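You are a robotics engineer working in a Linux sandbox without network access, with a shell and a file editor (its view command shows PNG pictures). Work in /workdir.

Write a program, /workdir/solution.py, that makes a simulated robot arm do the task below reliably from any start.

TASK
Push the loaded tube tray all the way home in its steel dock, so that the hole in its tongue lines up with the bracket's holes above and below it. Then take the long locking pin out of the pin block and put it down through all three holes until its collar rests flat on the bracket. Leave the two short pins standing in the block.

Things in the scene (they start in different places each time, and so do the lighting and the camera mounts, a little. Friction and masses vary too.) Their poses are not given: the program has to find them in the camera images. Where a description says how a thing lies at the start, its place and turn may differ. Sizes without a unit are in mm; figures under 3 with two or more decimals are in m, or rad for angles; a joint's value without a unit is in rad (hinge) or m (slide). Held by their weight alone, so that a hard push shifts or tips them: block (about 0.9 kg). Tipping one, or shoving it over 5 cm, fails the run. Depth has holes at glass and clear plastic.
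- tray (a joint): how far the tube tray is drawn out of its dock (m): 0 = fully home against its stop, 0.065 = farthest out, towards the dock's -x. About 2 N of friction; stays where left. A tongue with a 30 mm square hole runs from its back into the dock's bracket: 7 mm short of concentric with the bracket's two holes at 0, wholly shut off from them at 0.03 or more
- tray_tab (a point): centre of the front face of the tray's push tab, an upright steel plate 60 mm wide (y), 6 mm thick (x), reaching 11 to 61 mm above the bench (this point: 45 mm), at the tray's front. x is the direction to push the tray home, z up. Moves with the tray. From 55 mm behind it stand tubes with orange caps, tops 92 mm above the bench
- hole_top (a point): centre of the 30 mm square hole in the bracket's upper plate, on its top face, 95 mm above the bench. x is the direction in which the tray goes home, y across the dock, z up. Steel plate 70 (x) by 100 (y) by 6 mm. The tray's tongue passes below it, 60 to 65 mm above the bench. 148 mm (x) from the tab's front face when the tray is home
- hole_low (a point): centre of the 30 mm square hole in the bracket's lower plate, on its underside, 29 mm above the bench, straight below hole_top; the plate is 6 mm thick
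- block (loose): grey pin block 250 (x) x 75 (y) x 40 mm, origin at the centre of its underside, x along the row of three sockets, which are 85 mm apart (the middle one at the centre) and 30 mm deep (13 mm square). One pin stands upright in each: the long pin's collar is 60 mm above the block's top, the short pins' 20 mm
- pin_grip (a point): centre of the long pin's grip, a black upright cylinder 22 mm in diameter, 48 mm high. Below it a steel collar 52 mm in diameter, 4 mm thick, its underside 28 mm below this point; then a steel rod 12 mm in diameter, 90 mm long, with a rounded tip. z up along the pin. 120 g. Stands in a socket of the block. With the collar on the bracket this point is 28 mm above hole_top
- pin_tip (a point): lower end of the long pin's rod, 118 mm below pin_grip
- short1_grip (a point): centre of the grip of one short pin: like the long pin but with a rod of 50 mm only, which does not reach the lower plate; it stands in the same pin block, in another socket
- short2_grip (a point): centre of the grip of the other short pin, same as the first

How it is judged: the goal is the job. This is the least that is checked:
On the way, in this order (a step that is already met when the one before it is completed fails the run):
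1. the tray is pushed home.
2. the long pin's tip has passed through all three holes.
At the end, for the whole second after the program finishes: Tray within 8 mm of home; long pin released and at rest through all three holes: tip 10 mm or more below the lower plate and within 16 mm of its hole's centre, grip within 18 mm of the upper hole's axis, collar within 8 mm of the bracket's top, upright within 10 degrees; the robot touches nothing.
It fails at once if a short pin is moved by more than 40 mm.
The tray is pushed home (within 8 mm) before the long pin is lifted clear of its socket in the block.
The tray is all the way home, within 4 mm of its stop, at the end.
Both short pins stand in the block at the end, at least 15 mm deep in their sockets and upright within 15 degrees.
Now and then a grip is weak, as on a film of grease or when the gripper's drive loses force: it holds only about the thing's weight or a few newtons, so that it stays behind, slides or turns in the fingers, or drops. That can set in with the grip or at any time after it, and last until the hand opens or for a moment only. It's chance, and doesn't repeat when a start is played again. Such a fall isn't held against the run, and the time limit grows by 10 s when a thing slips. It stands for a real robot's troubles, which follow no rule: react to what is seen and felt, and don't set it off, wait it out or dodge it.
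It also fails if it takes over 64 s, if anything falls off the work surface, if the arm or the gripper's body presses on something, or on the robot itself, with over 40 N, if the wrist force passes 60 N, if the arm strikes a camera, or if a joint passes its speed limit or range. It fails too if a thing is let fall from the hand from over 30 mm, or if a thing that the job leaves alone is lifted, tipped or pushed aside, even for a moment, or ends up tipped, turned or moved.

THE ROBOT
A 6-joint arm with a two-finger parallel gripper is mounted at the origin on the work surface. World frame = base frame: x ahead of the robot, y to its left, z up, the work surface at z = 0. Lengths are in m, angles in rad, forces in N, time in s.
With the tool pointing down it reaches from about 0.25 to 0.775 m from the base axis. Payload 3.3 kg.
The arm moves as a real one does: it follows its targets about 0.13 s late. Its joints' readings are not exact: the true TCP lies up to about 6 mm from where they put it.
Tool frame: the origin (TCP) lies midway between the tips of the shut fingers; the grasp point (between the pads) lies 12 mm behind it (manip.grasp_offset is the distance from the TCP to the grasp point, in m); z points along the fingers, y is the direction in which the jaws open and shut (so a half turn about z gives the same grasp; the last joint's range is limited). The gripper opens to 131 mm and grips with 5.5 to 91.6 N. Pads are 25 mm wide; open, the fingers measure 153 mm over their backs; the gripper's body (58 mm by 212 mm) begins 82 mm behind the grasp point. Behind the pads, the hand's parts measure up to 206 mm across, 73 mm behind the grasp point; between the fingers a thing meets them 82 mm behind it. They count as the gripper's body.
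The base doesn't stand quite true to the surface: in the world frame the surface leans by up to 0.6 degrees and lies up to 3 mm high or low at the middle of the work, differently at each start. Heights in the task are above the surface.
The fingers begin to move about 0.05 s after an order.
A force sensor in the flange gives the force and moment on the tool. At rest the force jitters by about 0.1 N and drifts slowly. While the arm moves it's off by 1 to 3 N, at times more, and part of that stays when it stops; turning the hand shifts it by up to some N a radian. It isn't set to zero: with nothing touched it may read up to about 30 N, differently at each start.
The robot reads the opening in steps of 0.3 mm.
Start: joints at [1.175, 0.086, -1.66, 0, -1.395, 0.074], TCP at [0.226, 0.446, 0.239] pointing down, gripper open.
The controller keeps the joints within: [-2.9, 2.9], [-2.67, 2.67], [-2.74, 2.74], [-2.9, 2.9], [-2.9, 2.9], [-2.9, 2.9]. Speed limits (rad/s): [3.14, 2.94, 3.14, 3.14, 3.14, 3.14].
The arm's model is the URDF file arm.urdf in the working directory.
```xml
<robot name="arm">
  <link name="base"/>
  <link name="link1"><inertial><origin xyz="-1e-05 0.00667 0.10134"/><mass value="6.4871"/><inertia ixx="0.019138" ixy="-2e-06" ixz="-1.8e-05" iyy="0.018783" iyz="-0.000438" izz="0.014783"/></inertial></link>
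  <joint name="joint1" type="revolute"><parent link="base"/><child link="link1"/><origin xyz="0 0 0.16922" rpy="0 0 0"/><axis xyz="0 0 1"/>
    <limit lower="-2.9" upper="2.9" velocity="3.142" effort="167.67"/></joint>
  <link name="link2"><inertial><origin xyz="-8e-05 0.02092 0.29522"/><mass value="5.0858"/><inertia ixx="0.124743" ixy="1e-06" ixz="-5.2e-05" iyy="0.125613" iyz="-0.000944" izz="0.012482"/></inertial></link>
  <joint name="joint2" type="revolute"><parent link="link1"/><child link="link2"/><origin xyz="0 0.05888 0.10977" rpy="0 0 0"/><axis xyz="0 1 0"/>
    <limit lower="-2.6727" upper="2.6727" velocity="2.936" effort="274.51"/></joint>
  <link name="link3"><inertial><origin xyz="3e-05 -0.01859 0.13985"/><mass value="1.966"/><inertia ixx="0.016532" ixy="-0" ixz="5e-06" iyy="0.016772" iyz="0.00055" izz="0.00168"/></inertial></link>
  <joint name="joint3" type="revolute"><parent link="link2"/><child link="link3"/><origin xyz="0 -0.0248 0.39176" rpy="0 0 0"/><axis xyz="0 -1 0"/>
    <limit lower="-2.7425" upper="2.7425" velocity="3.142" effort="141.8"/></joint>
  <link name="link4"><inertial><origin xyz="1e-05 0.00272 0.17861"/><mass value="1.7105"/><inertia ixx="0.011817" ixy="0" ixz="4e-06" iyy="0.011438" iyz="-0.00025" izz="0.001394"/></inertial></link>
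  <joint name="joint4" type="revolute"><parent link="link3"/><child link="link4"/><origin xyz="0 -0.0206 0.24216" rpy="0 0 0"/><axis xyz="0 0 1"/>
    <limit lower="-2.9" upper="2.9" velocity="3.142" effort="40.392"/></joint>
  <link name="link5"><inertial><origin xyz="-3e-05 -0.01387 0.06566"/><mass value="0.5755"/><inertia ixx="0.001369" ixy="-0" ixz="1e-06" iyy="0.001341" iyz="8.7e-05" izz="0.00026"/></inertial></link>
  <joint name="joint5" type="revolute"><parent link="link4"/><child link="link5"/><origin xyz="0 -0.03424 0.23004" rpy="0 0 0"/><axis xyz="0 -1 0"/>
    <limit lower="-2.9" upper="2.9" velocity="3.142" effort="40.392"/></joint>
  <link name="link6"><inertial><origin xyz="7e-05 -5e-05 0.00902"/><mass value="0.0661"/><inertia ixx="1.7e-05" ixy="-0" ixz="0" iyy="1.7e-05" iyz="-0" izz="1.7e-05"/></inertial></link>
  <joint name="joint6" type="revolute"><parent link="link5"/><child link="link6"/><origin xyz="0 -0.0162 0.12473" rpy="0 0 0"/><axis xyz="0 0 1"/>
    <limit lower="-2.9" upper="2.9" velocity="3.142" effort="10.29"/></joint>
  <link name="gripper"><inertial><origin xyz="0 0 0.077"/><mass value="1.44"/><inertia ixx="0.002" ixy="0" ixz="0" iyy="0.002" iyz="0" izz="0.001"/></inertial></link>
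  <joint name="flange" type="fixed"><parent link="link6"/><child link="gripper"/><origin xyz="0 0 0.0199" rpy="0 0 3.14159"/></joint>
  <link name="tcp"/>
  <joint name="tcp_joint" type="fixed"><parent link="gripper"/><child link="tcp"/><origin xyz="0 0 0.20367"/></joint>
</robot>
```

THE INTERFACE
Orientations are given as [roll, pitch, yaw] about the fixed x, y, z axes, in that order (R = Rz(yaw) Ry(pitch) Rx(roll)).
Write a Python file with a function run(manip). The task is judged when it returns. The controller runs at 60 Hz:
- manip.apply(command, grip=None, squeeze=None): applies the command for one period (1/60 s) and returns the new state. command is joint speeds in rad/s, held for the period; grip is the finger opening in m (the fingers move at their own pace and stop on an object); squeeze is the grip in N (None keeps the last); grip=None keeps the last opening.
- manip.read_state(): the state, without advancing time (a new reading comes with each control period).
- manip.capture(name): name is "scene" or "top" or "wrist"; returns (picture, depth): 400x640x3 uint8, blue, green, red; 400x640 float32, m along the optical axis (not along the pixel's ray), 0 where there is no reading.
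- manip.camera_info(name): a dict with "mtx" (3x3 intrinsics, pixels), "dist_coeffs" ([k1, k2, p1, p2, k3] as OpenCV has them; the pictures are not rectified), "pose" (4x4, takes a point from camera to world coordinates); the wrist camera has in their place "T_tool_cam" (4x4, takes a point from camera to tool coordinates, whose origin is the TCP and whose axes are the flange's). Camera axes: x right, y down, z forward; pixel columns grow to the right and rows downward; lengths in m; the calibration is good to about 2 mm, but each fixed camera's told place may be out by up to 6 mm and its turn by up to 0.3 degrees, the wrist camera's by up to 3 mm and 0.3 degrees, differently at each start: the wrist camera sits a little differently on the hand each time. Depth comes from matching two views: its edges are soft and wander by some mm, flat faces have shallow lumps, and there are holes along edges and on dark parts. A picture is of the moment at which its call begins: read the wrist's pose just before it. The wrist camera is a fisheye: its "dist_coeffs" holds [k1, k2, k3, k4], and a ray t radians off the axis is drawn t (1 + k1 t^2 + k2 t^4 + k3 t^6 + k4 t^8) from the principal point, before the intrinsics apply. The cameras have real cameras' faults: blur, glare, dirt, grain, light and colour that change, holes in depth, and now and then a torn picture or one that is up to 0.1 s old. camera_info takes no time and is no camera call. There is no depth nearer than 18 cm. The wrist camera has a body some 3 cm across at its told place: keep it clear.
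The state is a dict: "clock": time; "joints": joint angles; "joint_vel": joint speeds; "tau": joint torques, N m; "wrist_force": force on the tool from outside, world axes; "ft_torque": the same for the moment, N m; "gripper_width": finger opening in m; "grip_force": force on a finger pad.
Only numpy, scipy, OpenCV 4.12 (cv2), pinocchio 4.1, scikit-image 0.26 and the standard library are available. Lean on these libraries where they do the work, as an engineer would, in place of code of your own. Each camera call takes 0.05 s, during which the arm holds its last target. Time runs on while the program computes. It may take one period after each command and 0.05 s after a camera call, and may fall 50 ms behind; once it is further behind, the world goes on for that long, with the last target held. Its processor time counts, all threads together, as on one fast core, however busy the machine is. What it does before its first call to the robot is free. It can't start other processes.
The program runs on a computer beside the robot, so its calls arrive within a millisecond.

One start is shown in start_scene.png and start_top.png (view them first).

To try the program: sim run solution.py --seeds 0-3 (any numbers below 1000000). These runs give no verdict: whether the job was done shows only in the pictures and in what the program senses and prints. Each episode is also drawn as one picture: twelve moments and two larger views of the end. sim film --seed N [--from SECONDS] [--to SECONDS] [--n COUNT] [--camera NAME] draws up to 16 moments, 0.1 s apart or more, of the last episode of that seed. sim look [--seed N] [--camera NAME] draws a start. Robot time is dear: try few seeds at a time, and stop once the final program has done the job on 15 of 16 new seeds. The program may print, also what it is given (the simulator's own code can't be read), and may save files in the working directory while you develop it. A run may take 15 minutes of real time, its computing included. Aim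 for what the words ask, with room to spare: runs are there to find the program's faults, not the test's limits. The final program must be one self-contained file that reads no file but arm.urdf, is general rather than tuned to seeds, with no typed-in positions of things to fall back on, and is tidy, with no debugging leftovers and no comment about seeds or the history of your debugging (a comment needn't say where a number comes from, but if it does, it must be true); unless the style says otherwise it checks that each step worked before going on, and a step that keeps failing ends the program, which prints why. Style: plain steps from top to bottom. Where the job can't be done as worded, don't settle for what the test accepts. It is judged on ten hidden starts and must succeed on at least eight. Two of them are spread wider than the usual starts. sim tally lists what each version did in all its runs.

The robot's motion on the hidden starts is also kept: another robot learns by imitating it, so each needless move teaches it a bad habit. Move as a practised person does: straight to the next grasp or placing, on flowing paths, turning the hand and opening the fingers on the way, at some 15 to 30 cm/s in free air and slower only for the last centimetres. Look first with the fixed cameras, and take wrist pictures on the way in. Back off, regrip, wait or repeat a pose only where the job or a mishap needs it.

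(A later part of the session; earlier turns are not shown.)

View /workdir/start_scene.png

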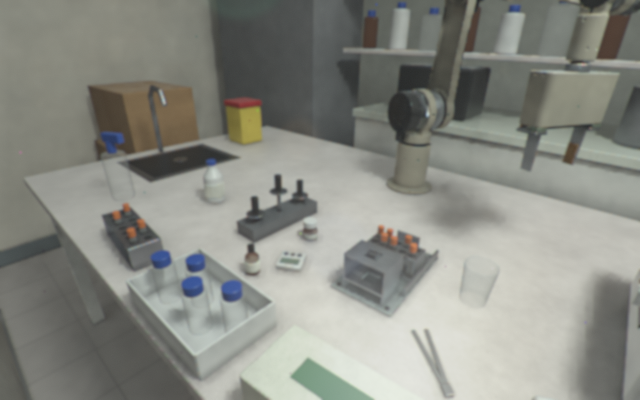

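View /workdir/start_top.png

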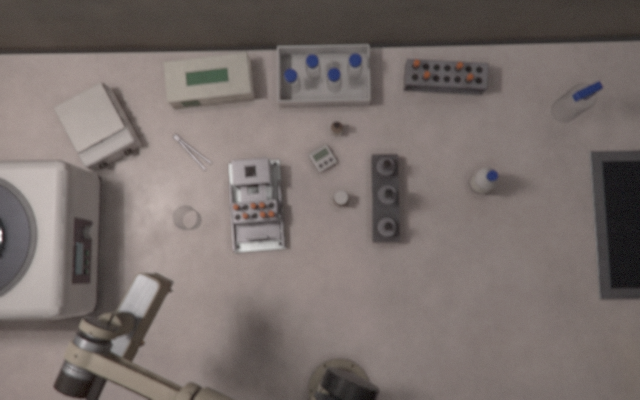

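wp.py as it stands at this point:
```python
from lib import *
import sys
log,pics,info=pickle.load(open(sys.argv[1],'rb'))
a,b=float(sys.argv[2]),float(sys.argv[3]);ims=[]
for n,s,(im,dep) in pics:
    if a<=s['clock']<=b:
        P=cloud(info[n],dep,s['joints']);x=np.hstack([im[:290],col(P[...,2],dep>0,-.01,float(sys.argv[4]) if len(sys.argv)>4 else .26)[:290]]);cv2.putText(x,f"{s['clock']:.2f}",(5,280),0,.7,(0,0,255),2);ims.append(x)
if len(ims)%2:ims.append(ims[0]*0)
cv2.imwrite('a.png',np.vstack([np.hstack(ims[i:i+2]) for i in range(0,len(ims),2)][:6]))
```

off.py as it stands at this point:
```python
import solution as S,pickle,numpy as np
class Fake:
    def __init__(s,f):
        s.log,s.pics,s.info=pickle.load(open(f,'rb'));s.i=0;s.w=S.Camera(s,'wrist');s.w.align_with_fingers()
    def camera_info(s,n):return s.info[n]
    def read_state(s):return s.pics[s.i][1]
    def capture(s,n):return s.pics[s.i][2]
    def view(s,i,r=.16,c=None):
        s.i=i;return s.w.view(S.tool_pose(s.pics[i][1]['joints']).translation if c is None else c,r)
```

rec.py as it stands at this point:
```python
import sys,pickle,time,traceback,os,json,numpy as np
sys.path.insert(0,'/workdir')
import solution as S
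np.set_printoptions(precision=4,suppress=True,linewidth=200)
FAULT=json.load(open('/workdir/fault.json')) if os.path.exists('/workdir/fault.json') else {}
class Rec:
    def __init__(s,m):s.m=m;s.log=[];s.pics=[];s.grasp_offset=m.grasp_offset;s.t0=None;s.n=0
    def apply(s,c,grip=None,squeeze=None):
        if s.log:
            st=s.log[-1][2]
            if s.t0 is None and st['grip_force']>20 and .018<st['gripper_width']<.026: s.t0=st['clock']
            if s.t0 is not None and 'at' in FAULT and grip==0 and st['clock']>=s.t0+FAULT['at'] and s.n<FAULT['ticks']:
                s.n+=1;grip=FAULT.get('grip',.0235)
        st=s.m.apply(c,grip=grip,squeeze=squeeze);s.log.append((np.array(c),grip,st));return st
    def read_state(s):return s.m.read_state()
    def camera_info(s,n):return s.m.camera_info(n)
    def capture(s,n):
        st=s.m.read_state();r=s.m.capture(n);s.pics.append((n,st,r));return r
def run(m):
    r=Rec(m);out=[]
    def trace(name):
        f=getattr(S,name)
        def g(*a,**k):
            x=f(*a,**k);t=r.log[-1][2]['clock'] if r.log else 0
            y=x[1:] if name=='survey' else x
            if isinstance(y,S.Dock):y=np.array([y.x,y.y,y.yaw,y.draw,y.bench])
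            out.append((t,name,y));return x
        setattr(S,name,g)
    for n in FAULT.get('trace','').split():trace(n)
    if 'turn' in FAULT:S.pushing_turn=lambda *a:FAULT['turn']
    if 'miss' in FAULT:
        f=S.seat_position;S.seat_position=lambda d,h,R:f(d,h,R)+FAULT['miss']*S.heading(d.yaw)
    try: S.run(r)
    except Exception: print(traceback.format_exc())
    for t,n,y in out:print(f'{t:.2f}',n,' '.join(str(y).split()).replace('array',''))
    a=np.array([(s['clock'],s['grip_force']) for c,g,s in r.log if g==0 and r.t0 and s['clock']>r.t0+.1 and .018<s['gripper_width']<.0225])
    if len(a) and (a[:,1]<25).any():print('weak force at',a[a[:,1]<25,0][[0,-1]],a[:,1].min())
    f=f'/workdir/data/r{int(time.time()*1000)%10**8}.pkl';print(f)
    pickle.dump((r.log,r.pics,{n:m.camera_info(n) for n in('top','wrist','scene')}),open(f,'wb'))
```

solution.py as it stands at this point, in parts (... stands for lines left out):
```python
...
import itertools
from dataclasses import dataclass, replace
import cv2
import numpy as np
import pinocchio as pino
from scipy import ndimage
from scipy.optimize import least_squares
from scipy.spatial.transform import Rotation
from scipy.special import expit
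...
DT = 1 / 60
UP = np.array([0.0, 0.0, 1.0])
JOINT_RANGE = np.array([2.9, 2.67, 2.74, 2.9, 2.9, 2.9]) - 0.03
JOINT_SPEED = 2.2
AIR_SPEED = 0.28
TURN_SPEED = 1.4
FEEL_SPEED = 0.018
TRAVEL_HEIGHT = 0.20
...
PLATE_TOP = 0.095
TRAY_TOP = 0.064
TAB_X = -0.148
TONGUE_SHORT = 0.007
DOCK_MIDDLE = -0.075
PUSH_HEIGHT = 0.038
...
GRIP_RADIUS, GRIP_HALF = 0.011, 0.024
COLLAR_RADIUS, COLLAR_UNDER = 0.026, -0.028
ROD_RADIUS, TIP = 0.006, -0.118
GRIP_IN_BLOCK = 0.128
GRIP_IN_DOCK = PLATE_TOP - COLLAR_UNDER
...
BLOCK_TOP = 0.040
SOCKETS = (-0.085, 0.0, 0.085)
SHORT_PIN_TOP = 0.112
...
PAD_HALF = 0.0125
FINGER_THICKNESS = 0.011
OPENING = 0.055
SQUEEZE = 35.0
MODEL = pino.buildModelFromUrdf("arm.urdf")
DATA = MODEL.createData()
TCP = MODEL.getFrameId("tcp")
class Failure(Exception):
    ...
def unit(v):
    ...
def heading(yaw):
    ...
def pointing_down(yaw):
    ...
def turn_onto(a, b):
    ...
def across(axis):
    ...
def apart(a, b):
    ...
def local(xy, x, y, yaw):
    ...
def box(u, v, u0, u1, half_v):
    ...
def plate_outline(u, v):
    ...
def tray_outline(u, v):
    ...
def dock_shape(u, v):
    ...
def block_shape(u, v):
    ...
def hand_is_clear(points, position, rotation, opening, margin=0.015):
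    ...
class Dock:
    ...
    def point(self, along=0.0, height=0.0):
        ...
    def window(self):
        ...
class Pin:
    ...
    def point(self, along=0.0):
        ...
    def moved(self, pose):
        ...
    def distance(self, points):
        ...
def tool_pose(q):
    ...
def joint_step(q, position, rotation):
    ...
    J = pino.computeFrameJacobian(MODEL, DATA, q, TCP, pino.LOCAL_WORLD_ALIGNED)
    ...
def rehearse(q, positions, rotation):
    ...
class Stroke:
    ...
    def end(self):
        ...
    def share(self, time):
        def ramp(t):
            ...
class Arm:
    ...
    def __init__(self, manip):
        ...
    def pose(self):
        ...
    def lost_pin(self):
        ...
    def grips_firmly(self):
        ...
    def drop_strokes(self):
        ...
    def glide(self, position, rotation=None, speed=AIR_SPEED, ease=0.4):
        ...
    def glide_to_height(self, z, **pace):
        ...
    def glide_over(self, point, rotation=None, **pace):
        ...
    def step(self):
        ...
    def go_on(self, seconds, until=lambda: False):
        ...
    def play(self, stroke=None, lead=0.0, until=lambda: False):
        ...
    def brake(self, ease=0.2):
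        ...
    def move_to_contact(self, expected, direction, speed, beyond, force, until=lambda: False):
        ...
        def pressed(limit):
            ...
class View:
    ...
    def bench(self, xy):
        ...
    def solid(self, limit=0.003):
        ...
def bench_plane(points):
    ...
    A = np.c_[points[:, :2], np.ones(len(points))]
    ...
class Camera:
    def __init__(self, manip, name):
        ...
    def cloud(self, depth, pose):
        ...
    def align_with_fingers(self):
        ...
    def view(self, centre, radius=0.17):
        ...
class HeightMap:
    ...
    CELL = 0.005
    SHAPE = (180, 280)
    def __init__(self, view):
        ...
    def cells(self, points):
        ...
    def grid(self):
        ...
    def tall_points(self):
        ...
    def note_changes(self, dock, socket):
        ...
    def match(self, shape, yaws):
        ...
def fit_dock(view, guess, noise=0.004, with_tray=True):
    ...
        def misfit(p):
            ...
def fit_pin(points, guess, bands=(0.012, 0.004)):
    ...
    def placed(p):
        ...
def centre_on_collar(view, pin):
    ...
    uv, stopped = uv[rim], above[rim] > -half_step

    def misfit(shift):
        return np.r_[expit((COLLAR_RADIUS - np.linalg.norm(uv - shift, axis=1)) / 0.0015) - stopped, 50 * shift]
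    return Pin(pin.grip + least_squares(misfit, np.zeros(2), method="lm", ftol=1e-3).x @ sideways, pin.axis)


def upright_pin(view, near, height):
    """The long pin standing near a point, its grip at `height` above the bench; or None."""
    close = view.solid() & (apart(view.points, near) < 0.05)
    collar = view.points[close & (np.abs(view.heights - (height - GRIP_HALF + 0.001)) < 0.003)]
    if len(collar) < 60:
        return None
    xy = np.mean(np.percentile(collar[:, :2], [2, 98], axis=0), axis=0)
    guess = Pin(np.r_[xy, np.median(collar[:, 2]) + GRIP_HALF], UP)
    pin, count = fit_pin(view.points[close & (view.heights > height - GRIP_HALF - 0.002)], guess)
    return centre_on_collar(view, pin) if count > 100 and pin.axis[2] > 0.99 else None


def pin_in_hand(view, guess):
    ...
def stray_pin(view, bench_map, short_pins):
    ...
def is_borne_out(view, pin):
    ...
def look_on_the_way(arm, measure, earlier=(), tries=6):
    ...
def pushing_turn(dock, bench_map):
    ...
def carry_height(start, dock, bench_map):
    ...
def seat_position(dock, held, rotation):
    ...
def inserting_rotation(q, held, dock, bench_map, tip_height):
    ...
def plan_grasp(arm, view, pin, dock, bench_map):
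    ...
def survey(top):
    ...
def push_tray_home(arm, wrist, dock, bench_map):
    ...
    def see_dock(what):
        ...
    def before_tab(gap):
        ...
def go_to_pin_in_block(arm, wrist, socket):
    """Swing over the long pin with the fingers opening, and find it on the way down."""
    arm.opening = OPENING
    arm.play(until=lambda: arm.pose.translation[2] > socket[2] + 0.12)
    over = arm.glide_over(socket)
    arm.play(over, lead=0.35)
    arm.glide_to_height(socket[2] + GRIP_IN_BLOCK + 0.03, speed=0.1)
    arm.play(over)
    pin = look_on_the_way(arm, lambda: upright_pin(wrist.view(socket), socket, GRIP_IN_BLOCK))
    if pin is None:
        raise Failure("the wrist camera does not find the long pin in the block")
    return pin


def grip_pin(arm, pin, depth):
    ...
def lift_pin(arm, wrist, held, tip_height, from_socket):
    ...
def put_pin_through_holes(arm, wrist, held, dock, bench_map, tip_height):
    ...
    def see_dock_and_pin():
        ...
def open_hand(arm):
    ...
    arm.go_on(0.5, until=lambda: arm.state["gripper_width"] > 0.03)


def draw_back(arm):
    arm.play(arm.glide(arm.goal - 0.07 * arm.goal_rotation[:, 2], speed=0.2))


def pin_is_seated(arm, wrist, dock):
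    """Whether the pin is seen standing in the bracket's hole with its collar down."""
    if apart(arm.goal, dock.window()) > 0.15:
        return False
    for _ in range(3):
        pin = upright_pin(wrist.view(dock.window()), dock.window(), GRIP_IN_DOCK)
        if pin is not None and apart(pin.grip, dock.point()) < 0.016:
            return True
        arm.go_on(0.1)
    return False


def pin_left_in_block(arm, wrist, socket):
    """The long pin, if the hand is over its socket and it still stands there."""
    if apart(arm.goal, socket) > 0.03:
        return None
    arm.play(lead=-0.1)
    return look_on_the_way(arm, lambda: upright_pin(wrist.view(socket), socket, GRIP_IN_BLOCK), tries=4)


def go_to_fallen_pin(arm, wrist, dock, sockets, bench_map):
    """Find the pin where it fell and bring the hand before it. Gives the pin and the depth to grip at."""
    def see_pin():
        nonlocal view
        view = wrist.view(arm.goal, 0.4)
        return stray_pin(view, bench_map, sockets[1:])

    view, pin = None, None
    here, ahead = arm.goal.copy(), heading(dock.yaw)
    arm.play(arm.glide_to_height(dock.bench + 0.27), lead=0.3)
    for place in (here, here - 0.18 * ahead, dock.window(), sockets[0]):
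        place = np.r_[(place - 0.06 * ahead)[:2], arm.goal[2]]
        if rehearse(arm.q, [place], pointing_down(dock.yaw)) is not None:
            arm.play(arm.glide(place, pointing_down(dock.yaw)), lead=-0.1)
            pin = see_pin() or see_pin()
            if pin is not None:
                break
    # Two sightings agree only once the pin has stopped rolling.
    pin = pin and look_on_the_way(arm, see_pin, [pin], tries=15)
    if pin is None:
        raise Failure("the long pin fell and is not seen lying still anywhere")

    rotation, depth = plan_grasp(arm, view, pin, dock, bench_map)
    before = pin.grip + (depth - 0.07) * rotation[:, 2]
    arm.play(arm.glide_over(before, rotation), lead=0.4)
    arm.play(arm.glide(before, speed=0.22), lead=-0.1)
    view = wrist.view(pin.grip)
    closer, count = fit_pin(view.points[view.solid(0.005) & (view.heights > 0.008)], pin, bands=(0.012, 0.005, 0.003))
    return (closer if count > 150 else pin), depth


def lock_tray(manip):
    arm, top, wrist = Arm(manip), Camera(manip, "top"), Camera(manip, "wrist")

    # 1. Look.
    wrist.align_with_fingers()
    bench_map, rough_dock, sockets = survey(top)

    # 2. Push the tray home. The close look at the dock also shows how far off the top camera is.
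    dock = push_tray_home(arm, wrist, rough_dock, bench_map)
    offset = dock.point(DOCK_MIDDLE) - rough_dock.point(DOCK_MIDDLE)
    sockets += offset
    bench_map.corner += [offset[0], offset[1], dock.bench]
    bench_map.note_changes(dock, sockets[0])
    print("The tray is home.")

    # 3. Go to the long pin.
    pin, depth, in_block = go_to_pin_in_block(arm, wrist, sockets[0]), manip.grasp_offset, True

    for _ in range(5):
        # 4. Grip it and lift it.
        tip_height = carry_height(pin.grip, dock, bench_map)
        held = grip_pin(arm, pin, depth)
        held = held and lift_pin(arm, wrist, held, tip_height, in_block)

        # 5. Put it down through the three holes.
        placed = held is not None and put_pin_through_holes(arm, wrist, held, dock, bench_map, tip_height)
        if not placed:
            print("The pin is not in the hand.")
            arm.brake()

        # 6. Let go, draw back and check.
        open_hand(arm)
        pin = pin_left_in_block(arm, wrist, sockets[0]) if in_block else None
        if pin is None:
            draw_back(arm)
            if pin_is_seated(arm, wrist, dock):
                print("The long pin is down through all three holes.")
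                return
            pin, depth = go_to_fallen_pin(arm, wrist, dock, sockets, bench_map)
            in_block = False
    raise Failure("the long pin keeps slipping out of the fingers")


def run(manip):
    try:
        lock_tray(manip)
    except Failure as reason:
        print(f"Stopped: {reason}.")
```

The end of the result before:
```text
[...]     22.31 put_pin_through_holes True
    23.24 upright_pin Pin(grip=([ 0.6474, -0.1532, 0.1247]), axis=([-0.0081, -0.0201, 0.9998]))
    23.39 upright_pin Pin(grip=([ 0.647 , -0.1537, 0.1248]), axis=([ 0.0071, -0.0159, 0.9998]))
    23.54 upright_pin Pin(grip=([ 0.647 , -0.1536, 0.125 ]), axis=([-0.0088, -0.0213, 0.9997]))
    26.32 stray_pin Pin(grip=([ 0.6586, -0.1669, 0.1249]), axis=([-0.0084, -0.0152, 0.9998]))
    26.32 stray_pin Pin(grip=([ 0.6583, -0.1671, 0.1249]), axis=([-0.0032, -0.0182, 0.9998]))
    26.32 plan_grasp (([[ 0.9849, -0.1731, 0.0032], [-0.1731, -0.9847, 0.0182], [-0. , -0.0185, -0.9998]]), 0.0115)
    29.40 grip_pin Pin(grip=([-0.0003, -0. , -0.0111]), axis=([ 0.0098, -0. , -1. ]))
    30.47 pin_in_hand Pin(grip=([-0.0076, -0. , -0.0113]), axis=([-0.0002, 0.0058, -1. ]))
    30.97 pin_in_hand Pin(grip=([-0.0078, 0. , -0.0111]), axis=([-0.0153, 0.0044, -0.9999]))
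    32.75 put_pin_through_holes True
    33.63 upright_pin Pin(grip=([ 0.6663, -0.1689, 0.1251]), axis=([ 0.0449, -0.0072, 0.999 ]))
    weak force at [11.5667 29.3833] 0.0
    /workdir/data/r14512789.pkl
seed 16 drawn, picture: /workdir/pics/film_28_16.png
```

```bash
cd /workdir; sim film --seed 16 --from 11.3 --to 24 --n 16; python wp.py data/r14512789.pkl 13 27; cat > v11.py <<'E'
from off import *
import sys
m=Fake('data/r14512789.pkl');d=S.Dock(.66,-.167,0,0,0)
for i,(n,s,_) in enumerate(m.pics):
    if n=='wrist' and i>1:
        v=m.view(i,.2,(.65,-.16));print(round(s['clock'],2),s['joints'].round(2),S.fit_dock(v,d,with_tray=False),v.plane.round(3))
E
python v11.py | sed 's/np.float64//g'
```

View /workdir/a.png

```text
picture: /workdir/pics/part_0_16.png
2.9 [-0.27 -0.01 -1.83  0.   -1.32 -0.18] Dock(x=(0.6612591417800595), y=(-0.16862696456027565), yaw=(-0.09542577056038322), draw=(0.0), bench=(0.0007237982210249782)) [-0.01  -0.     0.007]
3.05 [-0.27  0.01 -1.84  0.   -1.29 -0.18] Dock(x=(0.6613096878567227), y=(-0.16836176212504905), yaw=(-0.09091336586875956), draw=(0.0), bench=(0.0006645155951125444)) [-0.01   0.     0.007]
6.15 [-0.23  0.24 -1.79 -0.   -1.11 -0.14] None [-0.01  -0.001  0.007]
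6.3 [-0.23  0.21 -1.76 -0.   -1.16 -0.14] Dock(x=(0.6626536954123619), y=(-0.16878385744298366), yaw=(-0.0896013456510645), draw=(0.0), bench=(0.0008033201749527178)) [-0.01  -0.001  0.007]
8.38 [ 0.71  0.03 -1.81  0.   -1.3   0.8 ] None [-0.006 -0.016  0.005]
8.53 [ 0.72  0.05 -1.81 -0.   -1.28  0.81] None [-0.    -0.024  0.002]
10.03 [ 0.71  0.04 -1.89 -0.   -1.2   0.8 ] None [ 0.009 -0.031 -0.003]
13.53 [ 0.07  0.05 -1.62 -0.   -1.46  0.16] Dock(x=(0.6624265693593447), y=(-0.16753783306985484), yaw=(-0.08922886200886053), draw=(0.0), bench=(0.0008245283917833529)) [-0.011 -0.003  0.008]
13.66 [ 0.07  0.05 -1.62 -0.   -1.46  0.16] Dock(x=(0.6623539941892492), y=(-0.16703724360146063), yaw=(-0.08271590831225833), draw=(0.0), bench=(0.000879053298402245)) [-0.011 -0.003  0.008]
16.88 [-0.26  0.5  -1.56  0.49 -1.36 -2.7 ] None [-0.005 -0.     0.004]
19.06 [-0.21  0.41 -1.54  0.49 -1.44 -2.61] None [-0.005 -0.001  0.004]
20.81 [ 0.11  0.2  -1.85 -1.01 -0.91 -1.46] Dock(x=(0.6630259871707714), y=(-0.16920178876906586), yaw=(-0.09126069299501276), draw=(0.0), bench=(0.0017082530880537699)) [-0.009 -0.005  0.007]
22.31 [ 0.09  0.38 -1.96 -1.28 -0.77 -1.1 ] None [-0.009 -0.007  0.007]
23.24 [ 0.19  0.26 -2.   -1.16 -0.87 -1.17] None [-0.009 -0.006  0.007]
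23.39 [ 0.19  0.26 -2.   -1.16 -0.87 -1.17] None [-0.01  -0.007  0.007]
23.54 [ 0.19  0.26 -2.   -1.16 -0.87 -1.17] None [-0.009 -0.007  0.007]
26.32 [-0.15  0.3  -1.34 -0.   -1.5  -0.07] None [-0.01  -0.001  0.008]
26.63 [-0.15  0.3  -1.34 -0.   -1.5  -0.06] Dock(x=(0.6629600122798776), y=(-0.16995982179192928), yaw=(-0.08705404441351322), draw=(0.0), bench=(0.0014796474321934327)) [-0.009 -0.001  0.008]
28.22 [-0.21  0.57 -1.15  0.02 -1.41 -0.03] Dock(x=(0.6638480559434154), y=(-0.16924283509942906), yaw=(-0.08939318955575405), draw=(0.0), bench=(0.0016847995136043022)) [-0.008 -0.     0.007]
30.47 [-0.2   0.58 -1.04  0.02 -1.52 -0.03] Dock(x=(0.664213988902921), y=(-0.16960632457832922), yaw=(-0.08517197182527285), draw=(0.0), bench=(0.0018947372743799767)) [-0.009  0.     0.008]
30.97 [-0.19  0.58 -1.02 -0.   -1.54 -0.02] Dock(x=(0.6642902264565999), y=(-0.1693297696567023), yaw=(-0.07741924928987073), draw=(0.0), bench=(0.0019113809306184736)) [-0.009 -0.     0.008]
33.63 [-0.19  0.62 -1.1  -0.01 -1.44 -0.02] Dock(x=(0.6640535716119053), y=(-0.16899124010267305), yaw=(-0.08616281872063523), draw=(0.0), bench=(0.0018067149336587754)) [-0.008 -0.     0.007]
```

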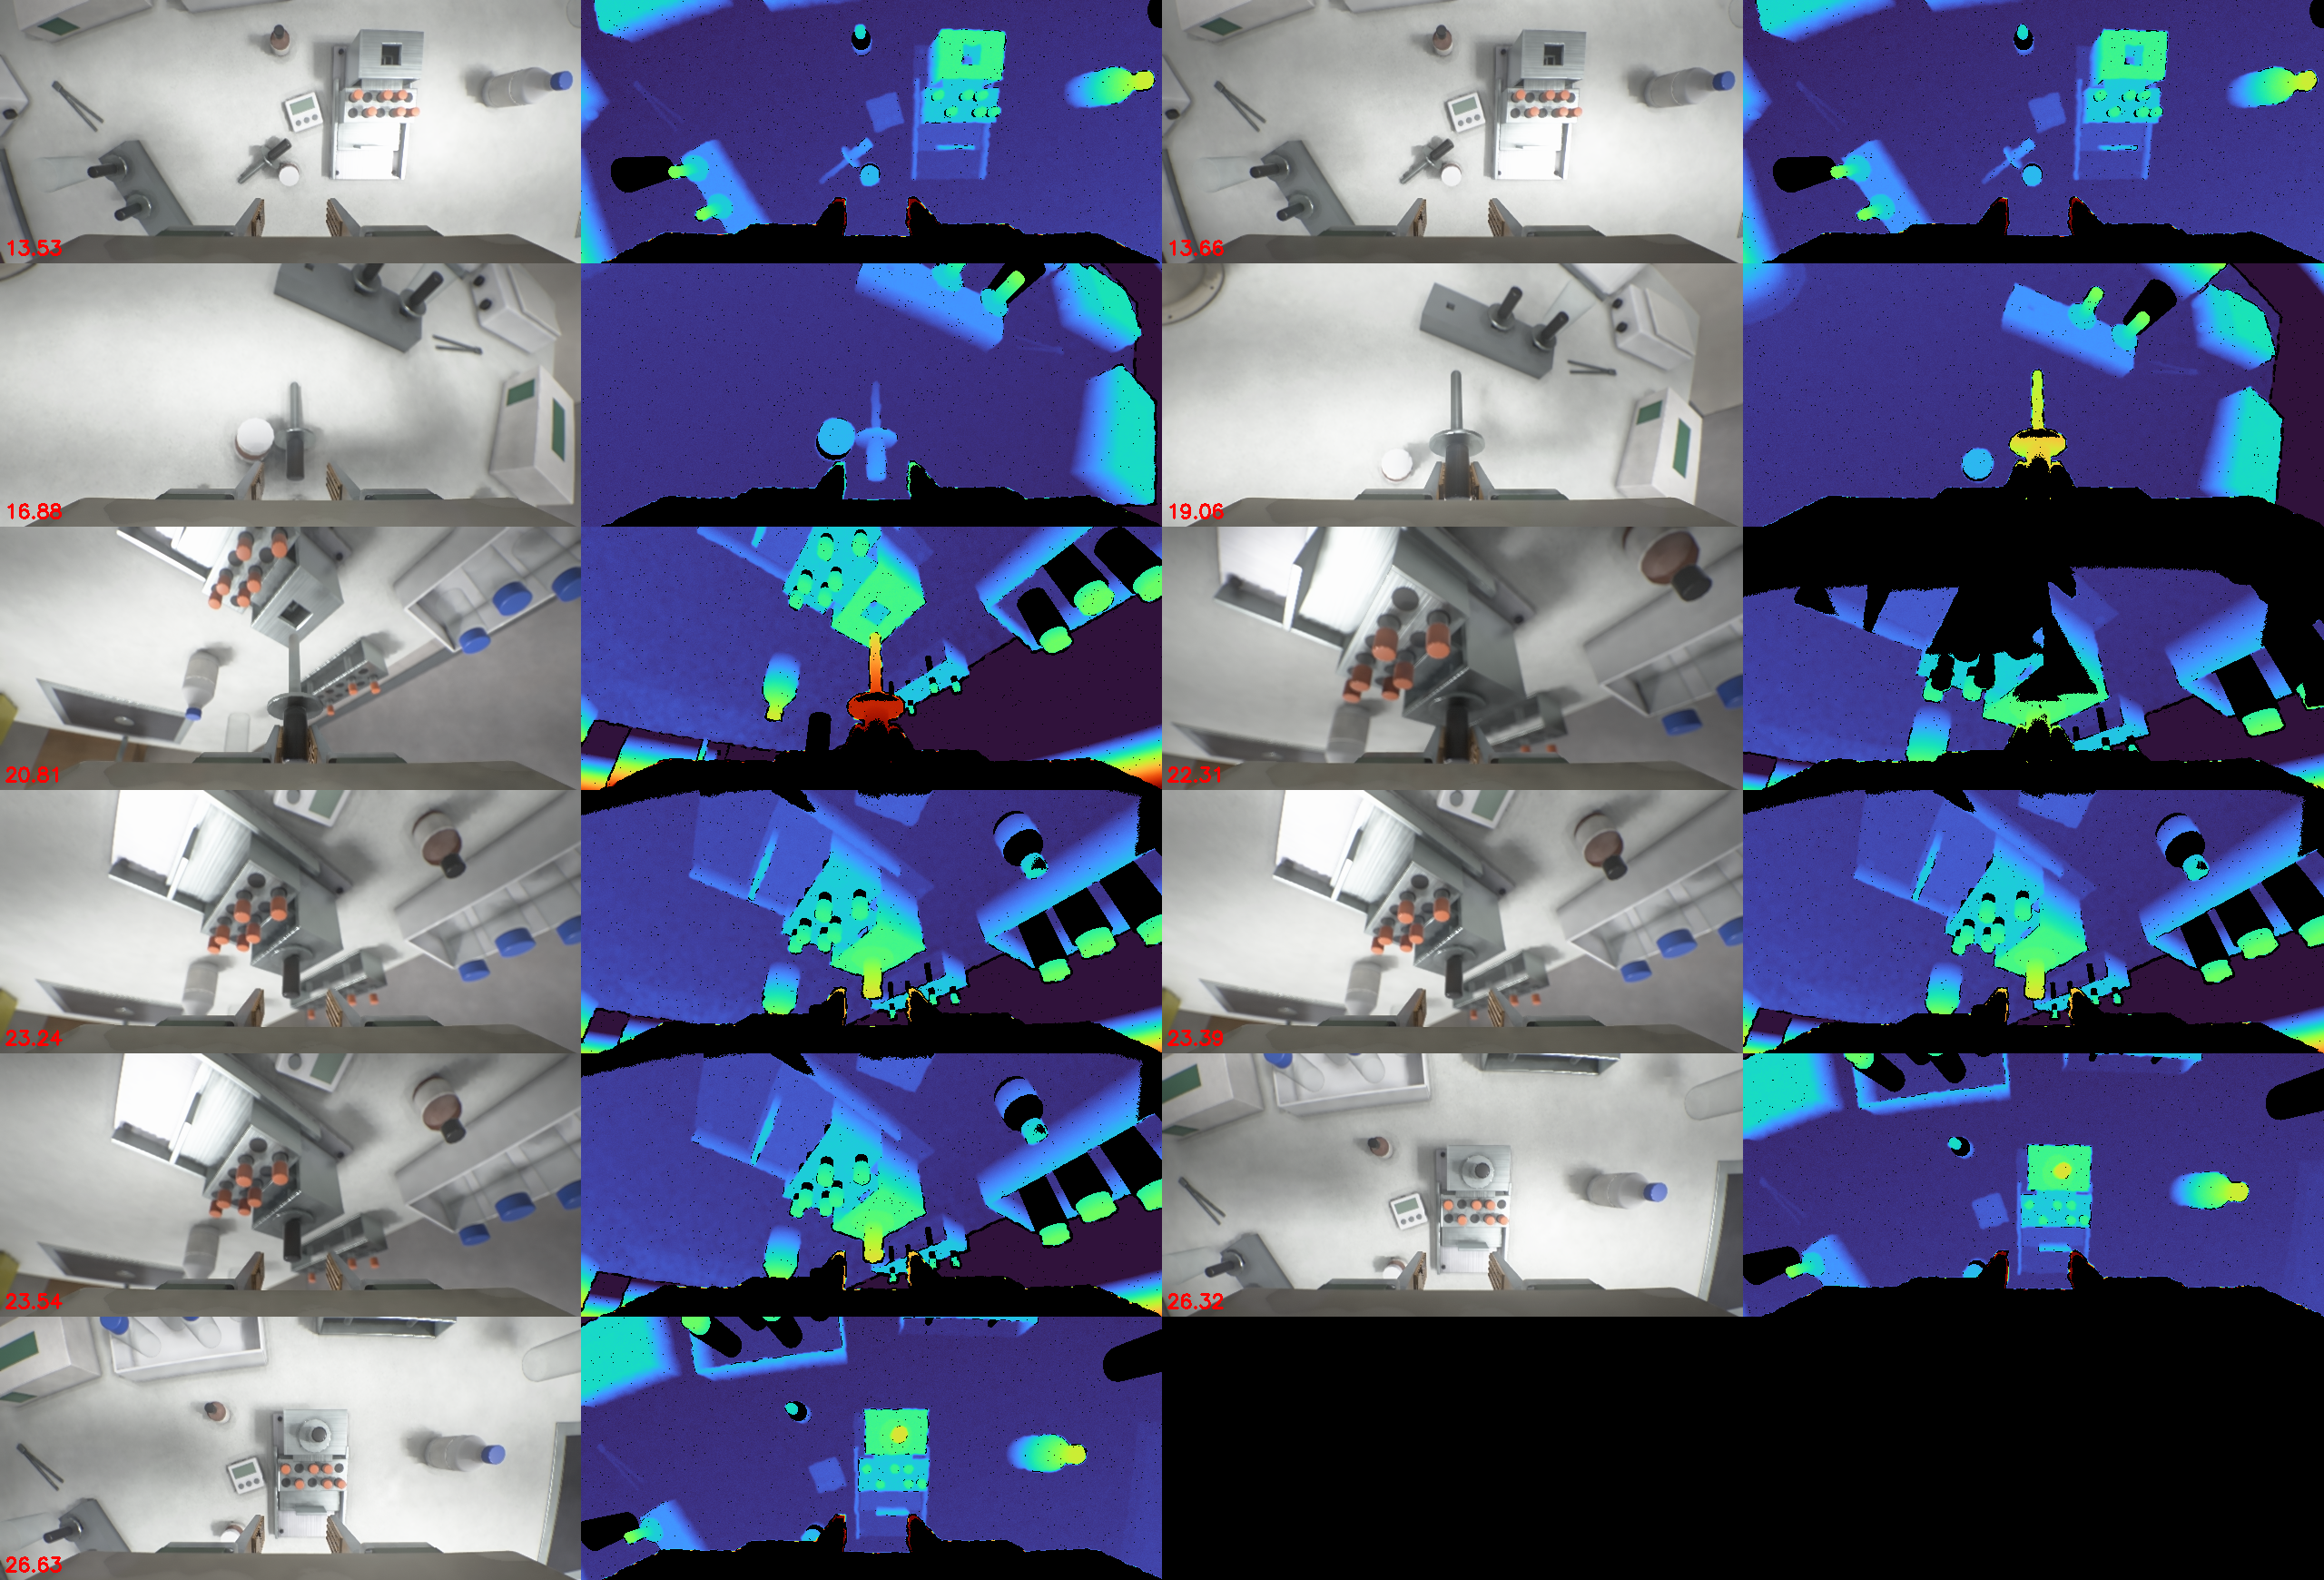

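```bash
cd /workdir; python - <<'E'
s=open('solution.py').read()
s=s.replace('''def upright_pin(view, near, height):
    """The long pin standing near a point, its grip at `height` above the bench; or None."""
    close = view.solid() & (apart(view.points, near) < 0.05)
    collar = view.points[close & (np.abs(view.heights - (height - GRIP_HALF + 0.001)) < 0.003)]
''','''def pin_in_block(view, socket):
    """The long pin standing in its socket; or None."""
    collar_top = GRIP_IN_BLOCK - GRIP_HALF
    close = view.solid() & (apart(view.points, socket) < 0.05) & (view.heights > collar_top - 0.004)
    collar = view.points[close & (view.heights < collar_top + 0.004)]
''')
s=s.replace('''    pin, count = fit_pin(view.points[close & (view.heights > height - GRIP_HALF - 0.002)], guess)
    return centre_on_collar(view, pin) if count > 100 and pin.axis[2] > 0.99 else None
''','''    pin, count = fit_pin(view.points[close], guess)
    return centre_on_collar(view, pin) if count > 100 and pin.axis[2] > 0.99 else None


def pin_in_dock(view, dock):
    """The long pin standing on the bracket; or None."""
    close = view.solid(0.005) & (apart(view.points, dock.window()) < 0.045) & (view.heights > PLATE_TOP + 0.003)
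    pin, count = fit_pin(view.points[close], Pin(dock.window() - COLLAR_UNDER * UP, UP))
    return pin if count > 100 else None


def is_seated(pin, dock):
    return (pin is not None and pin.axis[2] > 0.99 and apart(pin.grip, dock.point()) < 0.016
            and abs(pin.grip[2] - dock.bench - GRIP_IN_DOCK) < 0.006)
''')
s=s.replace("upright_pin(wrist.view(socket), socket, GRIP_IN_BLOCK)","pin_in_block(wrist.view(socket), socket)")
s=s.replace('''def pin_is_seated(arm, wrist, dock):''','''def seen_seated(arm, wrist, dock):''')
s=s.replace('''        pin = upright_pin(wrist.view(dock.window()), dock.window(), GRIP_IN_DOCK)
        if pin is not None and apart(pin.grip, dock.point()) < 0.016:
''','''        if is_seated(pin_in_dock(wrist.view(dock.window()), dock), dock):
''')
s=s.replace('''def go_to_fallen_pin(arm, wrist, dock, sockets, bench_map):
    """Find the pin where it fell and bring the hand before it. Gives the pin and the depth to grip at."""''','''def find_fallen_pin(arm, wrist, dock, sockets, bench_map):
    """Look for the pin from higher up. Gives the pin and the view that shows it."""''')
s=s.replace('''lying still anywhere")

''','''lying still anywhere")
    return pin, view


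def go_to_fallen_pin(arm, wrist, pin, view, dock, bench_map):
    """Bring the hand before the fallen pin. Gives the pin as seen from there and the depth to grip at."""
''')
a=s.index("        # 6. Let go");b=s.index('    raise Failure("the long pin keeps')
s=s[:a]+'''        # 6. Let go, draw back and check. A pin that is not in place is gripped anew where it is.
        open_hand(arm)
        pin = pin_left_in_block(arm, wrist, sockets[0]) if in_block else None
        if pin is not None:
            continue
        draw_back(arm)
        if seen_seated(arm, wrist, dock):
            return
        pin, view = find_fallen_pin(arm, wrist, dock, sockets, bench_map)
        if is_seated(pin, dock):
            return
        pin, depth = go_to_fallen_pin(arm, wrist, pin, view, dock, bench_map)
        in_block = False
'''+s[b:]
s=s.replace("        lock_tray(manip)\n",'        lock_tray(manip)\n        print("The long pin is down through all three holes.")\n')
open('solution.py','w').write(s)
r=open('rec.py').read()
r=r.replace("if len(a) and (a","if 'at' not in FAULT and len(a) and (a")
open('rec.py','w').write(r)
E
cat > t.sh <<'E'
echo "{\"trace\":\"pin_in_dock pin_in_hand grip_pin stray_pin plan_grasp put_pin_through_holes\",$2}" > fault.json; echo "== $2"; sim run rec.py --seeds $1 | grep -v -e printed -e '. run$'
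E
sh t.sh 17-18 '"at":0.8,"ticks":25'; sh t.sh 19-20 '"at":1.3,"ticks":25'; sh t.sh 21-22 '"at":2.2,"ticks":25'
```

```text
== "at":0.8,"ticks":25
seed 17: ran (21.78 s, 0.3 s of it while the program computed)
  peaks (forces smoothed over 0.04 s; joint_speed as a share of its limit): {'wrist_N': 16.77, 'joint_speed': 0.26}
    The tray is home.
    The pin is not in the hand.
    The long pin is down through all three holes.
    8.38 grip_pin Pin(grip=([-0.0003, -0. , -0.0111]), axis=([ 0.0174, 0. , -0.9998]))
    8.95 pin_in_hand Pin(grip=([-0.0015, -0.0003, -0.011 ]), axis=([-0.0131, 0.0077, -0.9999]))
    9.73 put_pin_through_holes False
    11.67 stray_pin Pin(grip=([ 0.3879, -0.2402, 0.1248]), axis=([0.0416, 0.0483, 0.998 ]))
    11.67 stray_pin Pin(grip=([ 0.389 , -0.2418, 0.1247]), axis=([0.048 , 0.0408, 0.998 ]))
    11.67 plan_grasp (([[ 0.9956, -0.0799, -0.048 ], [-0.0819, -0.9958, -0.0408], [-0.0445, 0.0445, -0.998 ]]), 0.0115)
    14.35 grip_pin Pin(grip=([-0.0002, -0. , -0.0112]), axis=([-0.0039, -0. , -1. ]))
    15.42 pin_in_hand Pin(grip=([-0.0005, -0.0003, -0.0092]), axis=([-0.0267, 0.008 , -0.9996]))
    17.82 pin_in_hand Pin(grip=([ 0.0002, -0.0004, -0.0093]), axis=([-0.0152, 0.0126, -0.9998]))
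    19.55 put_pin_through_holes True
    20.43 pin_in_dock Pin(grip=([0.673 , 0.2281, 0.1246]), axis=([-0.0041, 0.0228, 0.9997]))
    /workdir/data/r14593636.pkl
seed 18: ran (24.36 s, 0.59 s of it while the program computed)
  peaks (forces smoothed over 0.04 s; joint_speed as a share of its limit): {'wrist_N': 17.11, 'joint_speed': 0.36}
    The tray is home.
    The pin is not in the hand.
    The long pin is down through all three holes.
    10.24 grip_pin Pin(grip=([-0.0002, 0. , -0.0114]), axis=([ 0.0048, -0. , -1. ]))
    10.81 pin_in_hand Pin(grip=([-0.0001, -0.0005, -0.0113]), axis=([-0.0049, -0.0041, -1. ]))
    11.57 put_pin_through_holes False
    13.51 stray_pin Pin(grip=([0.6126, 0.2688, 0.1292]), axis=([0.065 , 0.0562, 0.9963]))
    13.51 stray_pin Pin(grip=([0.6164, 0.2685, 0.129 ]), axis=([0.069 , 0.0655, 0.9955]))
    13.97 stray_pin Pin(grip=([0.6169, 0.2685, 0.1291]), axis=([0.0716, 0.0544, 0.9959]))
    13.97 plan_grasp (([[ 0.9886, -0.1326, -0.0716], [-0.1367, -0.9891, -0.0544], [-0.0636, 0.0636, -0.9959]]), 0.0115)
    16.73 grip_pin Pin(grip=([-0.0001, 0. , -0.0111]), axis=([ 0.0004, 0. , -1. ]))
    17.81 pin_in_hand Pin(grip=([-0.0004, -0.0001, -0.0107]), axis=([-0.0117, -0.018 , -0.9998]))
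    20.36 pin_in_hand Pin(grip=([-0.0005, -0.0002, -0.0107]), axis=([-0.009 , -0.013 , -0.9999]))
    22.12 put_pin_through_holes True
    23.01 pin_in_dock Pin(grip=([ 0.6099, -0.3187, 0.1245]), axis=([0.0101, 0.0157, 0.9998]))
    /workdir/data/r14595360.pkl
seed 17 drawn, picture: /workdir/pics/film_30_17.png
seed 18 drawn, picture: /workdir/pics/film_30_18.png
== "at":1.3,"ticks":25
seed 19: ran (25.22 s, 0.57 s of it while the program computed)
  peaks (forces smoothed over 0.04 s; joint_speed as a share of its limit): {'wrist_N': 17.13, 'joint_speed': 0.61}
    The tray is home.
    The pin is not in the hand.
    The long pin is down through all three holes.
    9.75 grip_pin Pin(grip=([-0.0002, 0. , -0.0113]), axis=([ 0.0007, 0. , -1. ]))
    10.32 pin_in_hand Pin(grip=([-0.0004, 0.0001, -0.0114]), axis=([ 0.0022, 0.0073, -1. ]))
    11.58 put_pin_through_holes False
    13.52 stray_pin Pin(grip=([ 0.567 , -0.0314, 0.0285]), axis=([ 0.6721, -0.7073, 0.2192]))
    13.52 stray_pin Pin(grip=([ 0.5669, -0.0307, 0.0284]), axis=([ 0.6874, -0.6921, 0.2205]))
    13.52 plan_grasp (([[-0.6264, 0.7095, -0.3228], [ 0.6307, 0.7047, 0.325 ], [ 0.4581, -0. , -0.8889]]), 0.0115)
    18.45 grip_pin Pin(grip=([ 0.0002, -0. , -0.0108]), axis=([-0.7721, -0. , -0.6355]))
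    19.48 pin_in_hand Pin(grip=([-0.0004, -0.0002, -0.0109]), axis=([-0.7697, -0.013 , -0.6382]))
    21.23 pin_in_hand Pin(grip=([-0.0003, 0.0002, -0.0108]), axis=([-0.7709, -0.007 , -0.6369]))
    22.98 put_pin_through_holes True
    23.87 pin_in_dock Pin(grip=([ 0.6355, -0.2829, 0.12 ]), axis=([-0.0145, 0.0051, 0.9999]))
    /workdir/data/r14629856.pkl
seed 20: ran (15.07 s, 0.47 s of it while the program computed)
  peaks (forces smoothed over 0.04 s; joint_speed as a share of its limit): {'wrist_N': 15.51, 'joint_speed': 0.28}
    The tray is home.
    The pin is not in the hand.
    Stopped: the long pin has fallen where the hand cannot grip it.
    9.10 grip_pin Pin(grip=([-0.0002, 0. , -0.0112]), axis=([ 0.0041, -0. , -1. ]))
    9.67 pin_in_hand Pin(grip=([-0.001 , -0.0007, -0.011 ]), axis=([-0.0278, -0.0158, -0.9995]))
    10.93 put_pin_through_holes False
    11.88 pin_in_dock None
    12.03 pin_in_dock None
    12.18 pin_in_dock None
    13.32 stray_pin Pin(grip=([ 0.6107, -0.0966, 0.0152]), axis=([-0.0391, -0.9531, -0.3001]))
    13.32 stray_pin Pin(grip=([ 0.611 , -0.0946, 0.0158]), axis=([-0.0331, -0.9539, -0.2982]))
    /workdir/data/r14618628.pkl
seed 19 drawn, picture: /workdir/pics/film_32_19.png
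seed 20 drawn, picture: /workdir/pics/film_32_20.png
== "at":2.2,"ticks":25
seed 21: ran (24.88 s, 0.43 s of it while the program computed)
  peaks (forces smoothed over 0.04 s; joint_speed as a share of its limit): {'wrist_N': 14.95, 'joint_speed': 0.54}
    The tray is home.
    The pin is not in the hand.
    The long pin is down through all three holes.
    8.03 grip_pin Pin(grip=([-0.0003, -0. , -0.0112]), axis=([ 0.0082, -0. , -1. ]))
    8.59 pin_in_hand Pin(grip=([-0. , 0.0001, -0.0115]), axis=([ 0.0191, -0.0002, -0.9998]))
    10.64 pin_in_hand Pin(grip=([-0. , 0.0001, -0.0115]), axis=([ 0.0191, -0.0002, -0.9998]))
    10.82 put_pin_through_holes False
    11.78 pin_in_dock None
    11.93 pin_in_dock None
    12.07 pin_in_dock None
    13.11 stray_pin Pin(grip=([0.7036, 0.4732, 0.0238]), axis=([ 0.6187, -0.7526, 0.2254]))
    13.11 stray_pin Pin(grip=([0.7036, 0.4728, 0.0238]), axis=([ 0.6205, -0.752 , 0.2224]))
    13.11 plan_grasp (([[-0.7056, 0.7084, -0.019 ], [ 0.6517, 0.6592, 0.3752], [ 0.2783, 0.2523, -0.9268]]), 0.0115)
    17.88 grip_pin Pin(grip=([ 0.0001, -0. , -0.0114]), axis=([-0.8674, -0. , -0.4977]))
    18.92 pin_in_hand Pin(grip=([ 0.0028, -0.0004, -0.0097]), axis=([-0.8674, -0.0029, -0.4976]))
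    20.68 pin_in_hand Pin(grip=([ 0.0044, -0.0003, -0.0089]), axis=([-0.8682, -0.0037, -0.4963]))
    22.65 put_pin_through_holes True
    23.53 pin_in_dock Pin(grip=([0.6118, 0.2363, 0.1218]), axis=([-0.0159, 0.0009, 0.9999]))
    /workdir/data/r14663075.pkl
seed 22: ran (21.82 s, 1.61 s of it while the program computed)
  peaks (forces smoothed over 0.04 s; joint_speed as a share of its limit): {'wrist_N': 16.02, 'joint_speed': 0.27}
    The tray is home.
    The pin is not in the hand.
    Stopped: the long pin fell and is not seen lying still anywhere.
    9.30 grip_pin Pin(grip=([-0.0002, 0. , -0.0113]), axis=([ 0.0122, -0. , -0.9999]))
    9.87 pin_in_hand Pin(grip=([-0.0016, -0.0003, -0.0109]), axis=([-0.0177, -0.0103, -0.9998]))
    12.03 put_pin_through_holes False
    12.98 pin_in_dock None
    13.13 pin_in_dock None
    13.28 pin_in_dock None
    14.35 stray_pin None
    14.35 stray_pin None
    16.17 stray_pin None
    16.17 stray_pin None
    17.40 stray_pin None
    17.40 stray_pin None
    20.04 stray_pin None
    20.04 stray_pin None
    /workdir/data/r14662139.pkl
seed 21 drawn, picture: /workdir/pics/film_34_21.png
seed 22 drawn, picture: /workdir/pics/film_34_22.png
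```

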